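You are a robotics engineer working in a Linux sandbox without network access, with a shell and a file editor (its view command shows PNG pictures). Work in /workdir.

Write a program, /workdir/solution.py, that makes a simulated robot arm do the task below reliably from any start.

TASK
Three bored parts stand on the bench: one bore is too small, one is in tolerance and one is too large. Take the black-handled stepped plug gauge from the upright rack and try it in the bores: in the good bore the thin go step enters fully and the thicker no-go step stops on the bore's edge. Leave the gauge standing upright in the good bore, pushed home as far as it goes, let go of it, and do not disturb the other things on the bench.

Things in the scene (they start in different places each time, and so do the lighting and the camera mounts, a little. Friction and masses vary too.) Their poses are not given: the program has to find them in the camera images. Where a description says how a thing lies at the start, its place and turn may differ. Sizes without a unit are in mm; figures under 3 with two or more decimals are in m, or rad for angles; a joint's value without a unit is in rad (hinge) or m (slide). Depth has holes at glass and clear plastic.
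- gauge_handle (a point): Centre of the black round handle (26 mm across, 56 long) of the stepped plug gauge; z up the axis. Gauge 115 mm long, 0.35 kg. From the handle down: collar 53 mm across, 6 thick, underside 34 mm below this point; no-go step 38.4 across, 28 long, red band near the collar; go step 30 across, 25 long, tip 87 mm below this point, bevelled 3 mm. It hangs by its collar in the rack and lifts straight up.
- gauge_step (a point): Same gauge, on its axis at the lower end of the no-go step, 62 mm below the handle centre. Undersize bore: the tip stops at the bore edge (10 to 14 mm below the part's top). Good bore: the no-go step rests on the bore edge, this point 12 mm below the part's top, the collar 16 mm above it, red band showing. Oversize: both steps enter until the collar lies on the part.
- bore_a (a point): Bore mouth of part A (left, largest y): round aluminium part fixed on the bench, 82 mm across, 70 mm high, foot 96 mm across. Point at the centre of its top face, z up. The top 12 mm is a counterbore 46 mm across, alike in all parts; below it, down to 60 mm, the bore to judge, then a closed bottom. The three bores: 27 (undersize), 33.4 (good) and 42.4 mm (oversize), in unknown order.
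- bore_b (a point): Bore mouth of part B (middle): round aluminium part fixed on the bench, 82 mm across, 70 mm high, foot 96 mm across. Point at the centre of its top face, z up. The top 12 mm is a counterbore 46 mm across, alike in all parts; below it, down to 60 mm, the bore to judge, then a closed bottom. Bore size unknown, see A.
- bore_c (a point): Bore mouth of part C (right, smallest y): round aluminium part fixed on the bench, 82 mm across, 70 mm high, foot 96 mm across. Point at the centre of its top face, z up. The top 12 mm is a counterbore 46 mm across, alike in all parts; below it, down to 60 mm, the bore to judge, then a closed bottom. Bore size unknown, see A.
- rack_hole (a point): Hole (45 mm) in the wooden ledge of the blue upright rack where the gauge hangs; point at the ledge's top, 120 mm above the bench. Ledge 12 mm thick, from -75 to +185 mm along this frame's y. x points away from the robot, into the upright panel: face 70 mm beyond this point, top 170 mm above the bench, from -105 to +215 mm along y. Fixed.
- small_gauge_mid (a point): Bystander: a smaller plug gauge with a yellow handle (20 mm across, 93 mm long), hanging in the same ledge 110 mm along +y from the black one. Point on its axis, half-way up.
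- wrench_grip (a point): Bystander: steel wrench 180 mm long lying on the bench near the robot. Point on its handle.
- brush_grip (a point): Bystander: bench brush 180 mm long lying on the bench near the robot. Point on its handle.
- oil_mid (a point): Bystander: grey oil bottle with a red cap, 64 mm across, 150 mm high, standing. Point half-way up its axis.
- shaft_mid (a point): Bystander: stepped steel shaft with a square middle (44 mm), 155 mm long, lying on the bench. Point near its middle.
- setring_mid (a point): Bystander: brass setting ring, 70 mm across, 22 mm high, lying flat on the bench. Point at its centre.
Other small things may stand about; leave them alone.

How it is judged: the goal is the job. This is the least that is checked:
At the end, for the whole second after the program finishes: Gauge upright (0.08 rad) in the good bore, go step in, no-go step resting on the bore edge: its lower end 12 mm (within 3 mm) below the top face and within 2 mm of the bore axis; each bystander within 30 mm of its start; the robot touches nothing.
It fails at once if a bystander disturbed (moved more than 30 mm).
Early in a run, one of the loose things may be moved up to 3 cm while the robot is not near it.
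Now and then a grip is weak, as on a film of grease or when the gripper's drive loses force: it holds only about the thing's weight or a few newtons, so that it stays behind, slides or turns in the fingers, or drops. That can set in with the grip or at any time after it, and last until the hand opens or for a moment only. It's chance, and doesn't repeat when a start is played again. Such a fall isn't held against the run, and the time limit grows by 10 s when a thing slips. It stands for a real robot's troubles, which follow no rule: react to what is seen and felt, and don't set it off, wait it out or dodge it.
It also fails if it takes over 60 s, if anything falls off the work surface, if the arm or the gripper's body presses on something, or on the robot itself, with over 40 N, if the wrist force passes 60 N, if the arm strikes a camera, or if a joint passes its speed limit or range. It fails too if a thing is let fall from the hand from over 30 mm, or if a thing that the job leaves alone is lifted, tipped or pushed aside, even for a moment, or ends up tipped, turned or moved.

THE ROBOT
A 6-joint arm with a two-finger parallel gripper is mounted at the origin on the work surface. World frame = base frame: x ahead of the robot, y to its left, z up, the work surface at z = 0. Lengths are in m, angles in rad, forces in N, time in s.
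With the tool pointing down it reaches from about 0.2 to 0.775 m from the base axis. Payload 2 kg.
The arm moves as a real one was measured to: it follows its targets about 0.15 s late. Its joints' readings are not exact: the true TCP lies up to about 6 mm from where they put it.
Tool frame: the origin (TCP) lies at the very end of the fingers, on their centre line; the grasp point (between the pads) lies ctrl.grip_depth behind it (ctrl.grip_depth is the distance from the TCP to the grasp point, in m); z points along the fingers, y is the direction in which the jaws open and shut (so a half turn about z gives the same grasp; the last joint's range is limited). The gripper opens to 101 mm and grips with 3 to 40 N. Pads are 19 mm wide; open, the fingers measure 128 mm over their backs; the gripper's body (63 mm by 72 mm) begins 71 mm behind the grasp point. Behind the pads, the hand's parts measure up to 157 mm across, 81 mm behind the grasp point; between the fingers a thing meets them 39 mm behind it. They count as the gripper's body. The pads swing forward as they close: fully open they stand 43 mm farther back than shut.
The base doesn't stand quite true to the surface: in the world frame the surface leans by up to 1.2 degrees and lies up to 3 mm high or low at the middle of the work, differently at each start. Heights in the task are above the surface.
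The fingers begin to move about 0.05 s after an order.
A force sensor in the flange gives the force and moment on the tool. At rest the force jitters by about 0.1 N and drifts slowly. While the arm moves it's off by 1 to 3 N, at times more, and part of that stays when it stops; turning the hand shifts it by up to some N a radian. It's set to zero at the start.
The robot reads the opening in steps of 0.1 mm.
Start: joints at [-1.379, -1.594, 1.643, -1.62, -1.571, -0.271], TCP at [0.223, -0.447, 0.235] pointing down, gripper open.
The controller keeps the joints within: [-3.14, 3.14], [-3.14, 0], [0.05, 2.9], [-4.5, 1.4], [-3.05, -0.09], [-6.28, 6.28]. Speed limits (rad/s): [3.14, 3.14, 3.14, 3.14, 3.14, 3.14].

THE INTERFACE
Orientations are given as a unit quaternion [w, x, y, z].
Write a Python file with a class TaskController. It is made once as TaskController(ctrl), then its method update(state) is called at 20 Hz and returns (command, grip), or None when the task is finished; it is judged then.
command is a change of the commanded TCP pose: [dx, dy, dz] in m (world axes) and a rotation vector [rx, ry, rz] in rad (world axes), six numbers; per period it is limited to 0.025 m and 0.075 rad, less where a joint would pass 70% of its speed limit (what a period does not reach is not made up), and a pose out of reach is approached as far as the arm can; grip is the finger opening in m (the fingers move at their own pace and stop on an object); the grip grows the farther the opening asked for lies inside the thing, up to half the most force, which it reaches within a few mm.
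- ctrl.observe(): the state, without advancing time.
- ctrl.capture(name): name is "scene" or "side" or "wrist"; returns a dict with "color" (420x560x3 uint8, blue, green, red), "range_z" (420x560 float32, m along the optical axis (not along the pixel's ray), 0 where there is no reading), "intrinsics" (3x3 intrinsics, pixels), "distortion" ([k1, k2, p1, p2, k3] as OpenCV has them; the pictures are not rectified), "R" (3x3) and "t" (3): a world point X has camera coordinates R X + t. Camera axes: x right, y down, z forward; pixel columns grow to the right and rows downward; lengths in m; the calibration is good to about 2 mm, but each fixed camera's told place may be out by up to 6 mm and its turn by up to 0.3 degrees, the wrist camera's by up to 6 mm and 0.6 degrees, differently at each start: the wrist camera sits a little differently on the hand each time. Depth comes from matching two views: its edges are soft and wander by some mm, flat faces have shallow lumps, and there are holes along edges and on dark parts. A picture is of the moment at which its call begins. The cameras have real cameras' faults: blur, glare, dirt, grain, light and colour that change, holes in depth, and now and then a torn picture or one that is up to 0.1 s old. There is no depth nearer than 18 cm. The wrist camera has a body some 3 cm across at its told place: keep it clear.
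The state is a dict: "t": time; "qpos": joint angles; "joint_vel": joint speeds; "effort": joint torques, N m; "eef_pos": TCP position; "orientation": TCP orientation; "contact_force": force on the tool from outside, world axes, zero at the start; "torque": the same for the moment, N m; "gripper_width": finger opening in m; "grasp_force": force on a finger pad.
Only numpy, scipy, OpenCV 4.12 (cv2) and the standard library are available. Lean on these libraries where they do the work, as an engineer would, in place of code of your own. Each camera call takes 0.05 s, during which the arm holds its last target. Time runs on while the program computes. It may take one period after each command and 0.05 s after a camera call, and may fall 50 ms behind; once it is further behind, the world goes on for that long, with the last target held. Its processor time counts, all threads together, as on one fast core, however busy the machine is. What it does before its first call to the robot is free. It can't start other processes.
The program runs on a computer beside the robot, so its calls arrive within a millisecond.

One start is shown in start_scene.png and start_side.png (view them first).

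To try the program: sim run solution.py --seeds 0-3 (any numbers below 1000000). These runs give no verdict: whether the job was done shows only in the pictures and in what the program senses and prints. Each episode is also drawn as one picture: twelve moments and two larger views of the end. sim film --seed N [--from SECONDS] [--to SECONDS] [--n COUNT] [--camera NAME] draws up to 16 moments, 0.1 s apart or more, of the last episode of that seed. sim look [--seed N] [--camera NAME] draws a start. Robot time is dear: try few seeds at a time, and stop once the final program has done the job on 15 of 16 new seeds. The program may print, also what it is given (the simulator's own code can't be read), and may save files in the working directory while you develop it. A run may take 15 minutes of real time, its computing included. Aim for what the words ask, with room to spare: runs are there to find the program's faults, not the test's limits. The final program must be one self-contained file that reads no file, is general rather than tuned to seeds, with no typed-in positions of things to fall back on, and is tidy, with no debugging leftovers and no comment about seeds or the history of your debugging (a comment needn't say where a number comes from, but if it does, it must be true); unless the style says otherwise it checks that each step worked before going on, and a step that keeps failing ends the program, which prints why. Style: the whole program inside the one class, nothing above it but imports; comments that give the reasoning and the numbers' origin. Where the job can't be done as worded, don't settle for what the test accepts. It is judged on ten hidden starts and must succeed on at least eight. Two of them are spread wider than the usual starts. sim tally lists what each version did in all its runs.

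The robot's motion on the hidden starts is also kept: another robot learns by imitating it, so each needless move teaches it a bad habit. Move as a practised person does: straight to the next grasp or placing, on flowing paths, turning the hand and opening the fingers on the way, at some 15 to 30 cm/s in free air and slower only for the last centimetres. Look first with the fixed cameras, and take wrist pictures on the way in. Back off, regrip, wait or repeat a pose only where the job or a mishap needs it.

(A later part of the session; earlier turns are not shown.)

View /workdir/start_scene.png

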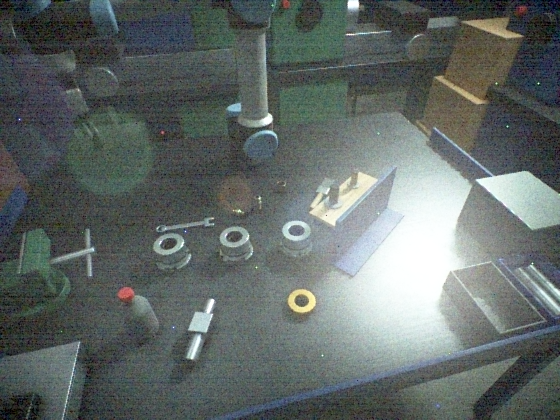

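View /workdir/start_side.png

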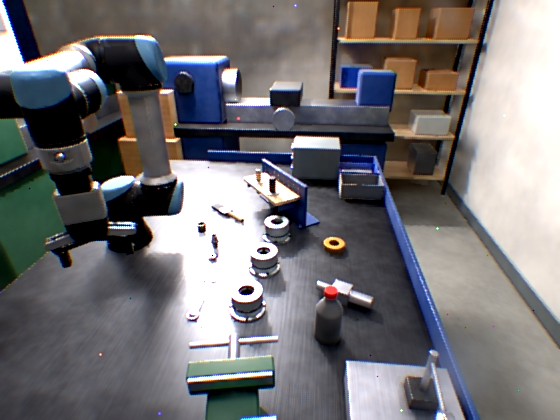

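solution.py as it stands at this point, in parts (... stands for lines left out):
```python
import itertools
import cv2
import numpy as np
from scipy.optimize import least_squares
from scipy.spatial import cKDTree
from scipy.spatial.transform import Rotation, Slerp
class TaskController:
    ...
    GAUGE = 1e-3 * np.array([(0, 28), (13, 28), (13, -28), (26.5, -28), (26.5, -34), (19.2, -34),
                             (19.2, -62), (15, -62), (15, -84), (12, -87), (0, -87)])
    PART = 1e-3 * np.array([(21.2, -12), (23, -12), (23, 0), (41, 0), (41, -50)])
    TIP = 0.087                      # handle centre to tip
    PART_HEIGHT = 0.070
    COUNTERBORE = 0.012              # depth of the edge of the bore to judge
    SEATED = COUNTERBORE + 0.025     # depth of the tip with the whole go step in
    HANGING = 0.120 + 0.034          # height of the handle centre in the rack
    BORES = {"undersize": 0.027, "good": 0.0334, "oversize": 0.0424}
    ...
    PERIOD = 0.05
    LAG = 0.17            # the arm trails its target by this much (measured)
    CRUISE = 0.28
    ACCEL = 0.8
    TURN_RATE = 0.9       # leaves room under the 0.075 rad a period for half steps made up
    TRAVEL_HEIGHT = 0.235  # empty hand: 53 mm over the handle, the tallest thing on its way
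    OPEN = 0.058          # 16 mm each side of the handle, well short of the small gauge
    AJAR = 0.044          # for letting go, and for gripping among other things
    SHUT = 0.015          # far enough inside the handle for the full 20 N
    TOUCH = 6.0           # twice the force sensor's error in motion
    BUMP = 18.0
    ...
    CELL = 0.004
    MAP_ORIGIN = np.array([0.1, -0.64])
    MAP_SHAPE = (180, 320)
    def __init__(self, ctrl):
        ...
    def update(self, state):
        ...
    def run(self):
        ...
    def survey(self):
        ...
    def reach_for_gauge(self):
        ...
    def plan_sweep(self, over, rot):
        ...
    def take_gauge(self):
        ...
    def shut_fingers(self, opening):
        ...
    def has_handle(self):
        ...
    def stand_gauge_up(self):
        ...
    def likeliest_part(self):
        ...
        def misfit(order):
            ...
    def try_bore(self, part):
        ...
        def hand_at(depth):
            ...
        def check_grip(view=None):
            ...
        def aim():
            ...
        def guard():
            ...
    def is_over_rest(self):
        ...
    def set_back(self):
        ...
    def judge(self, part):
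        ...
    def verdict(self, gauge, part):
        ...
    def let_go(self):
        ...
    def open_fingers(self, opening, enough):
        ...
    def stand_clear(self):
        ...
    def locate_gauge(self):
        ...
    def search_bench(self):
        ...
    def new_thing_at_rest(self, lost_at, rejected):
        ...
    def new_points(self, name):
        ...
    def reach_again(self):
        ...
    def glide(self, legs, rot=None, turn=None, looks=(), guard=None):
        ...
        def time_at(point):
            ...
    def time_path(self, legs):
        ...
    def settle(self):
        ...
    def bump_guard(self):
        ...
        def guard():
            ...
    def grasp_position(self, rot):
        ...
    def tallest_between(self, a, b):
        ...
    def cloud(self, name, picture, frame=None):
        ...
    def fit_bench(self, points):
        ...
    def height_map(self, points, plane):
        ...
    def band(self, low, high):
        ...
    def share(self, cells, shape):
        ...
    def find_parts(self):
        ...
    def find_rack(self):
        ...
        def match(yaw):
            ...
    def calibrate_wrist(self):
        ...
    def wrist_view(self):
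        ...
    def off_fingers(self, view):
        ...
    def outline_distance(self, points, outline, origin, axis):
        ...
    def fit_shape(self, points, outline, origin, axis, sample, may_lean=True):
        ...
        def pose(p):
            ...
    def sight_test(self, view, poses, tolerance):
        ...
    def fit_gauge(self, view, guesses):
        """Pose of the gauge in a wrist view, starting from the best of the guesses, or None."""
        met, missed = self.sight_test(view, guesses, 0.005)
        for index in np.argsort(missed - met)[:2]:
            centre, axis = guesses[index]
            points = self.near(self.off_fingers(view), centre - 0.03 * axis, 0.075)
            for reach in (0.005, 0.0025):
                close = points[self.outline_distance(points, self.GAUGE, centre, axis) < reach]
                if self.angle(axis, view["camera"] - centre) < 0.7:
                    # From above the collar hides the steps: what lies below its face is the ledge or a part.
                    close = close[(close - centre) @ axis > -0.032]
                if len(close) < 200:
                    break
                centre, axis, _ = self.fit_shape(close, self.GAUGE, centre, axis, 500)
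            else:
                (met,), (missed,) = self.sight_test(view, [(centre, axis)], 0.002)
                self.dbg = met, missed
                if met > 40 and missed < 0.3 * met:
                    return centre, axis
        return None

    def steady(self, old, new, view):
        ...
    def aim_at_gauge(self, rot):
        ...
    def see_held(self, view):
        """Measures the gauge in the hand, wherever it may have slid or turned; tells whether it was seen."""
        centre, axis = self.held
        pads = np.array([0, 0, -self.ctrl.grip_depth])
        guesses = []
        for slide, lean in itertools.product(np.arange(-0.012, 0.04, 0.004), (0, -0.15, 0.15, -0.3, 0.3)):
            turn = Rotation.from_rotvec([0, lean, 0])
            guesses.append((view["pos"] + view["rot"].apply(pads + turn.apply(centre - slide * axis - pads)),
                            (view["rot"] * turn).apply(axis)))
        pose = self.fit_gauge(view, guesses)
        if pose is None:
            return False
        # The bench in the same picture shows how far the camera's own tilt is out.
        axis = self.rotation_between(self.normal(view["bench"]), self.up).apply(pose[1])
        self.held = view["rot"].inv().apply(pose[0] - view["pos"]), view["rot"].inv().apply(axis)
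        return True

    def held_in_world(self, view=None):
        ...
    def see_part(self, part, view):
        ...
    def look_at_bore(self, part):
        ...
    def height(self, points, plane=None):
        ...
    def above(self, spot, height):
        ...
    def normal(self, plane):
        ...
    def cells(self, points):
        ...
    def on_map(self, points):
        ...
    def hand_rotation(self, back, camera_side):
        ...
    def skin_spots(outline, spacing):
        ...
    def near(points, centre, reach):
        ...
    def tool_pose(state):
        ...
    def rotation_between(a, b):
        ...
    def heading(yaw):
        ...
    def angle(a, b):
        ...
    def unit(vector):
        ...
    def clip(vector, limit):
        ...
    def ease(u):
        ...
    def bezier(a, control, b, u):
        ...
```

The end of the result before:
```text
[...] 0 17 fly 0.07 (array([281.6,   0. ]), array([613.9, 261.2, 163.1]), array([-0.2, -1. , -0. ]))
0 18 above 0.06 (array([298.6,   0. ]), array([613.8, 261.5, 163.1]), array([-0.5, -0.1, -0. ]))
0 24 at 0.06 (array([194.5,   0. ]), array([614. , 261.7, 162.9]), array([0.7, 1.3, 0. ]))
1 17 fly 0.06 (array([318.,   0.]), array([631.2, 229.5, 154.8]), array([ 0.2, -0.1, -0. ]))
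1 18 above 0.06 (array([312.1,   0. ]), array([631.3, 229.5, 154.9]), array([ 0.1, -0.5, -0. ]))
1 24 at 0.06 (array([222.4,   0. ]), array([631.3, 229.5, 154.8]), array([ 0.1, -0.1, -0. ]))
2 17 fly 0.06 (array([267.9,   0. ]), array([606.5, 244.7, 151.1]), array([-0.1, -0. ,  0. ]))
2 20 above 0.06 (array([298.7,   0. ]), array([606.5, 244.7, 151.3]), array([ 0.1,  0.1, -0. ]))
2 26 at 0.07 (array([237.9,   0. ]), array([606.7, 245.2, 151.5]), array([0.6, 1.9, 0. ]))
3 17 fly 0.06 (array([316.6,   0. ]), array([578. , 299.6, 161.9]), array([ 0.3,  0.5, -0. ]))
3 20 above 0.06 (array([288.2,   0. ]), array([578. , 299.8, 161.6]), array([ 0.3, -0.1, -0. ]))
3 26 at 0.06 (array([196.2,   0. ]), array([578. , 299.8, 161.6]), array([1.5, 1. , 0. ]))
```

```bash
cd /workdir; python3 - <<'E'
s=open('solution.py').read()
s=s.replace("np.argsort(missed - met)[:2]","np.argsort(0.25 * missed - met)[:3]")
s=s.replace('''                if len(close) < 200:
                    break
                centre, axis, _ = self.fit_shape(close, self.GAUGE, centre, axis, 500)
''','''                if reach < 0.005:
                    # Depth rounds off the corners, which would bend the axis.
                    height = (close - centre) @ axis
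                    radius = np.linalg.norm(np.cross(close - centre, axis), axis=1)
                    close = close[cKDTree(self.GAUGE[1:-1]).query(np.c_[radius, height])[0] > 0.003]
                if len(close) < 150:
                    break
                centre, axis, on = self.fit_shape(close, self.GAUGE, centre, axis, 600)
''').replace("missed < 0.3 * met","missed < 0.1 * met and len(on) > 0.8 * len(close)")
open('solution.py','w').write(s)
E
OMP_NUM_THREADS=1 python3 off2.py ;  OMP_NUM_THREADS=1 python3 off1.py | grep -E 'above| at |17 fly'
```

```text
0 25 shut 0.11 True [149.   0.] 1346 0.97 [  0.4  -0.8 -17.6] [ 0.8 -0.4] [-0.9 -0.2 69.4]
0 26 lift 0.08 True [156.3   0. ] 1387 0.96 [  0.6  -1.1 -17.7] [ 0.9 -0.9] [-0.8  0.2 69.3]
0 27 lift 0.1 True [134.6   0. ] 1346 0.97 [  0.7  -1.4 -17.6] [ 1.4 -1.5] [-1.5  0.9 69.3]
0 28 lift 0.03 True [139.2   0. ] 1352 0.96 [  0.5  -1.3 -17.7] [ 1.1 -0.1] [-1.1 -1.2 69.3]
0 29 lifted 0.06 True [132.3   0. ] 1335 0.96 [  0.6  -1.3 -17.7] [0.3 0.3] [ 0.1 -1.8 69.3]
0 30 carry 0.03 True [132.5   0. ] 1351 0.97 [  0.7  -1.2 -17.8] [0.3 0.1] [ 0.2 -1.3 69.2]
0 31 carry 0.06 True [139.8   0. ] 1353 0.97 [  0.5  -1.3 -17.6] [-0.  -0.3] [ 0.5 -0.8 69.4]
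0 32 carry 0.03 True [137.2   0. ] 1366 0.96 [  0.2  -1.2 -17.2] [-1.3 -0.4] [ 2.1 -0.6 69.7]
0 33 carry 0.03 True [141.7   0. ] 1375 0.96 [  0.4  -1.2 -17.4] [-0.8  0. ] [ 1.6 -1.2 69.6]
0 34 carry 0.03 True [142.   0.] 1359 0.96 [  0.5  -1.  -17.6] [-0.3  0.2] [ 0.9 -1.3 69.4]
0 35 carry 0.03 True [142.1   0. ] 1346 0.96 [  0.3  -1.2 -17.5] [-0.6 -0. ] [ 1.3 -1.1 69.5]
0 36 carry 0.03 True [136.8   0. ] 1348 0.97 [  0.4  -1.2 -17.7] [-0.2  0.1] [ 0.8 -1.3 69.3]
0 37 carry 0.03 True [137.8   0. ] 1358 0.96 [  0.5  -1.2 -17.7] [-0.1 -0.1] [ 0.7 -1.  69.3]
0 38 carry 0.04 True [130.5   0. ] 1337 0.97 [  0.4  -1.2 -17.7] [-0.1  0.2] [ 0.6 -1.4 69.3]
0 39 carry 0.04 True [133.3   0. ] 1343 0.96 [  0.4  -0.9 -17.6] [-0.5  0. ] [ 1.2 -1.  69.4]
1 25 shut 0.03 True [167.5   0. ] 1789 0.96 [  4.7   2.1 -10.6] [-0.3  0.4] [ 5.1  1.6 76.4]
1 26 lift 0.07 True [167.   0.] 2084 0.96 [  4.7   2.2 -10.7] [0.2 0.3] [ 4.4  1.7 76.3]
1 27 lift 0.06 True [141.8   0. ] 1799 0.96 [  4.5   1.9 -10.4] [ 1.  -0.2] [ 2.9  2.2 76.5]
1 28 lift 0.03 True [144.7   0. ] 1777 0.97 [  4.6   2.2 -10.6] [1.1 0. ] [ 2.9  2.2 76.4]
1 29 lifted 0.03 True [142.3   0. ] 1799 0.96 [  4.6   2.  -10.4] [-0.3  0.5] [ 5.   1.2 76.6]
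1 30 carry 0.03 True [142.2   0. ] 1826 0.96 [  4.8   2.5 -10.7] [0.3 0.8] [ 4.3  1.2 76.3]
1 31 carry 0.03 True [142.3   0. ] 1760 0.96 [  4.7   2.2 -10.6] [0.1 0.3] [ 4.5  1.7 76.4]
1 32 carry 0.03 True [144.7   0. ] 1795 0.97 [  4.5   2.2 -10.5] [-0.2  0.1] [ 4.8  2.2 76.5]
1 33 carry 0.03 True [149.1   0. ] 1818 0.96 [  4.5   2.1 -10.4] [-0.4  0.1] [ 5.1  1.9 76.6]
1 34 carry 0.03 True [147.2   0. ] 1797 0.97 [  4.7   2.2 -10.6] [0.  0.4] [ 4.7  1.6 76.4]
1 35 carry 0.03 True [136.1   0. ] 1741 0.96 [  4.5   2.3 -10.5] [-0.1  0.5] [ 4.6  1.6 76.5]
1 36 carry 0.03 True [144.6   0. ] 1814 0.96 [  4.6   2.5 -10.5] [-0.1  0.4] [ 4.7  1.8 76.5]
1 37 carry 0.03 True [143.8   0. ] 1792 0.96 [  4.6   2.6 -10.5] [-0.1  0.7] [ 4.8  1.5 76.5]
1 38 carry 0.03 True [132.   0.] 1815 0.97 [  4.5   2.3 -10.6] [-0.3  0.1] [ 5.   2.  76.4]
1 39 carry 0.03 True [144.3   0. ] 1762 0.97 [  4.6   2.4 -10.7] [0.3 0.6] [ 4.2  1.5 76.3]
2 27 shut 0.03 True [163.3   0. ] 1522 0.96 [ 1.8  1.  -7.8] [ 2.2 -0.5] [-1.5  1.7 79.1]
2 28 lift 0.04 True [167.4   0. ] 1549 0.97 [ 1.9  1.  -8. ] [ 2.6 -0.4] [-2.   1.6 79. ]
2 29 lift 0.03 True [150.1   0. ] 1527 0.96 [ 2.1  0.8 -7.9] [ 2.6 -0.9] [-2.   2.1 79. ]
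2 30 lift 0.03 True [145.2   0. ] 1542 0.96 [ 1.9  1.1 -7.8] [1.8 0. ] [-0.9  1.1 79.1]
2 31 lifted 0.03 True [150.   0.] 1531 0.96 [ 2.1  0.9 -8.2] [2.  0.2] [-1.   0.6 78.8]
2 32 carry 0.03 True [147.6   0. ] 1521 0.96 [ 1.8  1.1 -8. ] [1.7 0. ] [-0.7  1.  78.9]
2 33 carry 0.03 True [148.7   0. ] 1556 0.96 [ 1.8  1.1 -7.8] [0.8 0.6] [ 0.6  0.2 79.2]
2 34 carry 0.03 True [145.1   0. ] 1499 0.96 [ 2.1  0.9 -8. ] [1.5 0.2] [-0.2  0.6 79. ]
2 35 carry 0.03 True [148.8   0. ] 1505 0.98 [ 2.   0.9 -8.1] [1.6 0.4] [-0.4  0.2 78.9]
2 36 carry 0.03 True [143.8   0. ] 1512 0.96 [ 2.   1.1 -8.2] [ 1.8 -0.2] [-0.8  1.4 78.8]
2 37 carry 0.03 True [159.6   0. ] 1503 0.96 [ 1.9  0.6 -8.1] [1.4 0.1] [-0.3  0.4 78.9]
2 38 carry 0.03 True [146.   0.] 1545 0.96 [ 2.   1.2 -8.1] [ 1.6 -0.3] [-0.4  1.6 78.8]
2 39 carry 0.03 True [147.5   0. ] 1535 0.97 [ 1.9  1.  -8.1] [1.7 0.1] [-0.6  0.9 78.8]
3 27 shut 0.03 True [143.8   0. ] 1215 0.96 [ -0.1   2.7 -19.8] [ 3.  -0.1] [-4.7  2.8 67.1]
3 28 lift 0.04 True [147.5   0. ] 1215 0.97 [ -0.5   2.5 -19.8] [2.6 0.1] [-4.5  2.4 67.1]
3 29 lift 0.11 False [ 80.7 143. ] 2176 0.54 [6.5 1.4 6.4] [-7.8  0. ] [ 9.3  0.  53.1]
3 30 lift 0.03 True [122.3   0. ] 1234 0.97 [ -0.6   2.8 -19.5] [0.6 0.2] [-1.5  2.5 67.5]
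3 31 lifted 0.03 True [121.5   0. ] 1233 0.97 [ -0.5   2.6 -19.7] [ 0.9 -0.3] [-1.9  3.  67.3]
3 32 carry 0.03 True [115.1   0. ] 1217 0.96 [ -0.2   2.7 -20. ] [1.9 0.1] [-3.2  2.5 67. ]
3 33 carry 0.03 True [116.7   0. ] 1227 0.96 [ -0.6   2.5 -19.8] [ 1.3 -0.1] [-2.5  2.7 67.2]
3 34 carry 0.03 True [120.1   0. ] 1228 0.96 [ -0.5   2.6 -19.7] [ 0.8 -0.1] [-1.7  2.7 67.3]
3 35 carry 0.03 True [129.3   0. ] 1207 0.96 [ -0.8   2.3 -19.6] [ 0.4 -0. ] [-1.4  2.3 67.4]
3 36 carry 0.03 True [119.9   0. ] 1192 0.96 [ -0.4   2.2 -19.9] [ 1.5 -0. ] [-2.7  2.3 67. ]
3 37 carry 0.03 True [117.5   0. ] 1245 0.96 [ -0.3   2.6 -19.6] [ 0.8 -0.4] [-1.5  3.2 67.3]
3 38 carry 0.03 True [108.5   0. ] 1210 0.97 [ -0.5   2.6 -19.5] [ 0.1 -0.3] [-0.7  3.1 67.5]
3 39 carry 0.03 True [120.3   0. ] 1218 0.96 [ -0.4   2.4 -19.9] [ 1.1 -0.1] [-2.2  2.5 67.1]
0 17 fly 0.06 (array([288.2,   0. ]), array([614. , 261.5, 163.1]), array([-0.9, -0.6, -0. ]))
0 18 above 0.06 (array([295.6,   0. ]), array([613.9, 261.5, 163.1]), array([-0.7, -0.3, -0. ]))
0 24 at 0.06 (array([200.4,   0. ]), array([614.1, 261.9, 162.9]), array([0.8, 1.1, 0. ]))
1 17 fly 0.06 (array([318.2,   0. ]), array([631.3, 229.6, 154.9]), array([ 0.1, -0.3, -0. ]))
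1 18 above 0.06 (array([318.5,   0. ]), array([631.2, 229.6, 154.9]), array([ 0.2, -0.3, -0. ]))
1 24 at 0.05 (array([222.,   0.]), array([631.3, 229.7, 154.8]), array([-0.2, -0.2, -0. ]))
2 17 fly 0.06 (array([262.1,   0. ]), array([606.7, 244.7, 151.2]), array([-0.1,  0.1,  0. ]))
2 20 above 0.06 (array([299.9,   0. ]), array([606.4, 244.9, 151.4]), array([ 0.4,  0.2, -0. ]))
2 26 at 0.06 (array([237.8,   0. ]), array([606.7, 245.1, 151.5]), array([0.5, 1.7, 0. ]))
3 17 fly 0.06 (array([312.9,   0. ]), array([578. , 299.4, 162. ]), array([ 0.3,  0.4, -0. ]))
3 20 above 0.06 (array([285.8,   0. ]), array([578. , 300. , 161.7]), array([ 0.3,  0. , -0. ]))
3 26 at 0.05 (array([193.5,   0. ]), array([578. , 299.8, 161.6]), array([1. , 0.9, 0. ]))
```

```bash
cd /workdir; python3 - <<'E'
s=open('solution.py').read()
s=s.replace('''        axis = self.rotation_between(self.normal(view["bench"]), self.up).apply(pose[1])
        self.held = view["rot"].inv().apply(pose[0] - view["pos"]), view["rot"].inv().apply(axis)
''','''        seen = (view["rot"].inv() * self.rotation_between(self.normal(view["bench"]), self.up)).apply(pose[1])
        # The picture gives the collar's centre to 0.3 mm but the axis only to a degree or two,
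        # so the axis the gauge was gripped with stands unless it has plainly turned.
        if self.angle(seen, axis) > 0.06:
            axis = seen
        collar = view["rot"].inv().apply(pose[0] - 0.028 * pose[1] - view["pos"])
        self.held = collar + 0.028 * axis, axis
''').replace("                self.dbg = met, missed\n","")
open('solution.py','w').write(s)
E
cat > devtail.py <<'E'

import pickle,os,time
np.set_printoptions(precision=1,suppress=True,linewidth=170)
Base=TaskController
class TaskController(Base):
    def __init__(s,c):
        Base.__init__(s,c); s.log=[]; s.pics=[]; s.name='data/d%d_%d'%(time.time()%1e6,os.getpid())
    def P(s,*a): print('%5.2f'%s.ctrl.observe()['t'],*a)
    def update(s,st):
        r=Base.update(s,st); s.log.append((st,s.sent[0].copy(),s.grip))
        if r is None:
            print(s.name,[(p['name'],np.array(p['sizes'])*1e3,p['felt']) for p in s.parts],'mount',(s.told_mount[1]-s.mount[1])*1e3)
            pickle.dump(dict(log=s.log,pics=s.pics[-30:],mount=s.mount,told=s.told_mount,bench=s.bench,start=s.start_pictures),open(s.name+'.pkl','wb'))
        return r
    def wrist_view(s):
        v=Base.wrist_view(s); s.pics.append(('',s.state,v['picture'])); return v
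    def aim_at_gauge(s,rot):
        g=s.gauge[0];Base.aim_at_gauge(s,rot); s.P('aim',s.gauge[0]*1e3,(s.gauge[0]-g)*1e3)
    def see_held(s,v):
        r=Base.see_held(s,v); x,y,z=v['tool'].T; m=(abs(abs(y)-.019)<.003)&(z<-.002)&(abs(x-.01)<.008)
        s.P('held',r,s.held[0]*1e3,s.held[1][:2]*57.3,'F',s.state['contact_force'],round(s.state['grasp_force'],1),'fx',np.round(np.median(x[m])*1e3,1) if m.any() else None); return r
    def see_part(s,p,v):
        r=Base.see_part(s,p,v); s.P('part',p['name'],r if r is None else r*1e3,p['mouth']*1e3,'ang %.0f'%np.degrees(s.angle(v['camera']-p['mouth'],s.up))); return r
    def verdict(s,g,p):
        r=Base.verdict(s,g,p); t=(g[0]-s.TIP*g[1]-p['mouth'])*1e3
        if np.linalg.norm(t[:2])<40: s.P('verdict',r,t,'collar',(g[0]-.028*g[1]-p['mouth']-.022*s.up)*1e3,'tilt %.1f'%np.degrees(s.angle(g[1],s.up)))
        return r
    def glide(s,*a,**k):
        r=yield from Base.glide(s,*a,**k); s.P('glide end',r,s.pos*1e3); return r
E
cat solution.py devtail.py > dev.py; sim run dev.py --seeds 4-7
```

```text
seed 4: ran (12.52 s, 0.53 s of it while the program computed)
  peaks (forces smoothed over 0.04 s; joint_speed as a share of its limit): {'wrist_N': 4.94, 'joint_speed': 0.19}
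  printed:
     2.77 part C None [ 642.  -306.    74.3] ang 45
     2.92 part B [ 609.9 -153.9   68.5] [ 611.5 -150.8   68.5] ang 32
     3.27 part A [651.   25.2  67.3] [652.8  28.5  67.3] ang 22
     3.82 aim [605.1 244.  151.1] [ 3.1 -2.  -7. ]
     4.22 aim [603.6 242.1 150.8] [-1.4 -1.9 -0.3]
     4.62 glide end None [603.4 242.1 135.9]
     5.54 held False [ -0.   -0.1 -14.7] [0. 0.] F [ 5.   1.1 -4.9] 18.3 fx 6.7
     7.64 part C [ 640.8 -314.8   69. ] [ 640.3 -306.2   68.9] ang 25
     7.64 held True [ -0.    0.7 -15.4] [0. 0.] F [ 4.   1.  -3.2] 18.4 fx 6.5
     8.19 part C [ 640.5 -315.2   68.8] [ 640.5 -315.2   69.1] ang 19
     8.19 held True [  0.1   0.7 -15.4] [0. 0.] F [ 5.3  0.1 -3. ] 18.4 fx 6.8
     9.74 glide end stopped [ 640.4 -314.9  102.5]
     9.91 held False [  0.1   0.7 -15.4] [0. 0.] F [4.3 1.5 5.4] 19.2 fx 6.7
    10.07 held False [  0.1   0.7 -15.4] [0. 0.] F [5.4 0.4 0.6] 18.8 fx 6.7
    10.22 held False [  0.1   0.7 -15.4] [0. 0.] F [ 5.8  0.4 -0. ] 18.7 fx 6.8
    10.53 part C [ 640.8 -314.8   68.9] [ 640.8 -314.8   68.9] ang 22
    10.53 verdict good [ -1.4  -0.8 -36.8] collar [-0.8  0.3  0.2] tilt 1.0
    11.12 glide end None [ 641.3 -314.8  162.1]
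    The gauge is seated in part C, the good bore.
    data/d217759_16565 [('A', array([41.]), None), ('B', array([26.1]), None), ('C', array([], dtype=float64), None)] mount [3.8 0.6 0. ]
seed 5: ran (11.6 s, 0.55 s of it while the program computed)
  peaks (forces smoothed over 0.04 s; joint_speed as a share of its limit): {'wrist_N': 9.01, 'joint_speed': 0.24}
  printed:
     1.03 part C [ 477.1 -350.9   61.1] [ 478.7 -348.1   61.2] ang 29
     2.03 part B [ 478.  -158.8   64.7] [ 479.4 -156.5   64.7] ang 1
     2.63 part A [570.9 -24.1  67. ] [572.6 -21.2  67. ] ang 6
     3.38 aim [626.7 229.3 154.9] [ 0.7 -0.7 -4.2]
     3.73 aim [625.2 228.1 154.6] [-1.5 -1.1 -0.3]
     4.13 glide end None [625.2 228.4 139.6]
     5.07 held False [ -0.1   0.  -14.7] [0. 0.] F [-1.8 -2.6 -5.2] 18.4 fx 8.3
     6.72 part B [ 478.8 -159.    64.5] [ 479.7 -156.6   64.7] ang 23
     6.72 held True [ -0.1   0.7 -15.1] [0. 0.] F [ 0.3 -1.9 -3.7] 18.5 fx 8.2
     7.22 part B [ 479.2 -159.9   64.2] [ 479.2 -159.9   64.7] ang 17
     7.22 held True [ -0.    0.7 -15.1] [0. 0.] F [-2.2 -2.8 -3.5] 18.5 fx 8.2
     8.82 glide end stopped [ 478.9 -159.8   97.9]
     8.99 held False [ -0.    0.7 -15.1] [0. 0.] F [-3.  -2.  10.5] 19.8 fx 8.1
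     9.15 held False [ -0.    0.7 -15.1] [0. 0.] F [-0.7 -3.7  0.8] 19.0 fx 8.2
     9.30 held False [ -0.    0.7 -15.1] [0. 0.] F [-0.2 -3.7  0.3] 19.0 fx 8.4
     9.60 part B [ 479.3 -160.    64. ] [ 479.3 -160.    64. ] ang 22
     9.60 verdict good [  0.3   0.5 -36.8] collar [0.1 0.4 0.2] tilt 0.5
    10.20 glide end None [ 479.  -160.9  157.2]
    The gauge is seated in part B, the good bore.
    data/d217759_16566 [('A', array([41.8]), None), ('B', array([33.6]), None), ('C', array([27.5]), None)] mount [6.1 1.6 0. ]
seed 6: ran (11.57 s, 0.52 s of it while the program computed)
  peaks (forces smoothed over 0.04 s; joint_speed as a share of its limit): {'wrist_N': 7.06, 'joint_speed': 0.23}
  printed:
     0.97 part C None [ 558.  -334.    70.7] ang 41
     2.92 part A [498.8 159.1  78.3] [498.3 157.9  78.3] ang 13
     3.08 part B [628.1 -99.8  74.7] [629.1 -97.6  74.7] ang 38
     3.52 aim [578.7 302.1 161.8] [0.7 0.1 5.2]
     3.88 aim [578.5 302.9 161.8] [-0.2  0.8  0.1]
     4.28 glide end None [578.3 303.  146.8]
     5.21 held False [ -0.1  -0.1 -14.7] [0. 0.] F [-4.4 -1.8 -5.5] 18.4 fx 11.8
     6.76 part B [ 627.3 -100.5   75.1] [627.  -97.9  75.2] ang 22
     6.76 held True [  0.2  -0.3 -14.5] [0. 0.] F [-5.1 -0.3 -4.2] 18.5 fx 11.8
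     7.26 part B [ 627.2 -100.7   75.2] [ 627.2 -100.7   75.3] ang 18
     7.26 held True [  0.2  -0.3 -14.5] [0. 0.] F [-4.5 -1.9 -4.1] 18.5 fx 11.5
     8.81 glide end stopped [ 627.6 -101.2  109.5]
     8.97 held False [  0.2  -0.3 -14.5] [0. 0.] F [-6.4 -0.7  8.6] 19.7 fx 11.7
     9.12 held False [  0.2  -0.3 -14.5] [0. 0.] F [-4.1 -1.2  1.6] 19.0 fx 11.7
     9.27 held False [  0.2  -0.3 -14.5] [0. 0.] F [-3.8 -1.7  0.7] 19.0 fx 11.7
     9.57 part B [ 627.4 -100.9   75.4] [ 627.4 -100.9   75.4] ang 24
     9.57 verdict good [ -0.8   0.9 -37.1] collar [-0.2  0.8 -0.1] tilt 0.1
    10.17 glide end None [ 628.3 -101.4  168.3]
    The gauge is seated in part B, the good bore.
    data/d217759_16568 [('A', array([28.1]), None), ('B', array([], dtype=float64), None), ('C', array([], dtype=float64), None)] mount [-1.7  2.9  0. ]
seed 7: ran (12.32 s, 0.53 s of it while the program computed)
  peaks (forces smoothed over 0.04 s; joint_speed as a share of its limit): {'wrist_N': 9.43, 'joint_speed': 0.25}
  printed:
     1.17 part C [ 471.1 -315.9   68.4] [ 473.2 -311.7   68.4] ang 26
     2.07 part B [ 413.9 -117.1   71.4] [ 416.  -113.2   71.4] ang 12
     2.62 part A [558.9  -5.7  74.4] [560.2  -3.2  74.4] ang 7
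     3.42 aim [615.8 263.  162.8] [ 5.8 -3.   3.7]
     3.82 aim [614.5 261.3 162.5] [-1.3 -1.7 -0.3]
     4.22 glide end None [614.6 261.5 147.5]
     5.14 held False [ -0.1  -0.1 -14.7] [0. 0.] F [-3.1  0.6 -3.5] 18.3 fx 10.6
     7.34 part C [ 473.  -316.6   69.4] [ 474.1 -312.    69.5] ang 26
     7.34 held True [  0.2  -0.3 -15.2] [0. 0.] F [-2.5  1.5 -2.3] 18.3 fx 10.4
     7.84 part C [ 472.3 -317.1   68.8] [ 472.3 -317.1   69.5] ang 19
     7.84 held True [  0.2  -0.6 -15.4] [0. 0.] F [-2.9  0.6 -2.9] 18.3 fx 10.5
     9.54 glide end stopped [ 472.4 -318.3  101.5]
     9.70 held False [  0.2  -0.6 -15.4] [0. 0.] F [-4.8  3.1 11.1] 19.7 fx 10.3
     9.85 held False [  0.2  -0.6 -15.4] [0. 0.] F [-2.9  0.5  1.4] 18.7 fx 10.6
    10.03 held False [  0.2  -0.6 -15.4] [0. 0.] F [-2.8  0.1  0.6] 18.7 fx 10.7
    10.32 part C [ 473.1 -316.5   68.4] [ 473.1 -316.5   68.4] ang 23
    10.32 verdict good [  0.6  -0.4 -37.1] collar [-0.3 -0.5 -0.1] tilt 0.8
    10.93 glide end None [ 471.9 -319.3  161.3]
    The gauge is seated in part C, the good bore.
    data/d217759_16567 [('A', array([27.]), None), ('B', array([42.1]), None), ('C', array([33.]), None)] mount [-0.3 -0.7  0. ]
seed 4 drawn, picture: /workdir/pics/film_12_4.png
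seed 5 drawn, picture: /workdir/pics/film_12_5.png
seed 6 drawn, picture: /workdir/pics/film_12_6.png
seed 7 drawn, picture: /workdir/pics/film_12_7.png
4 run
```

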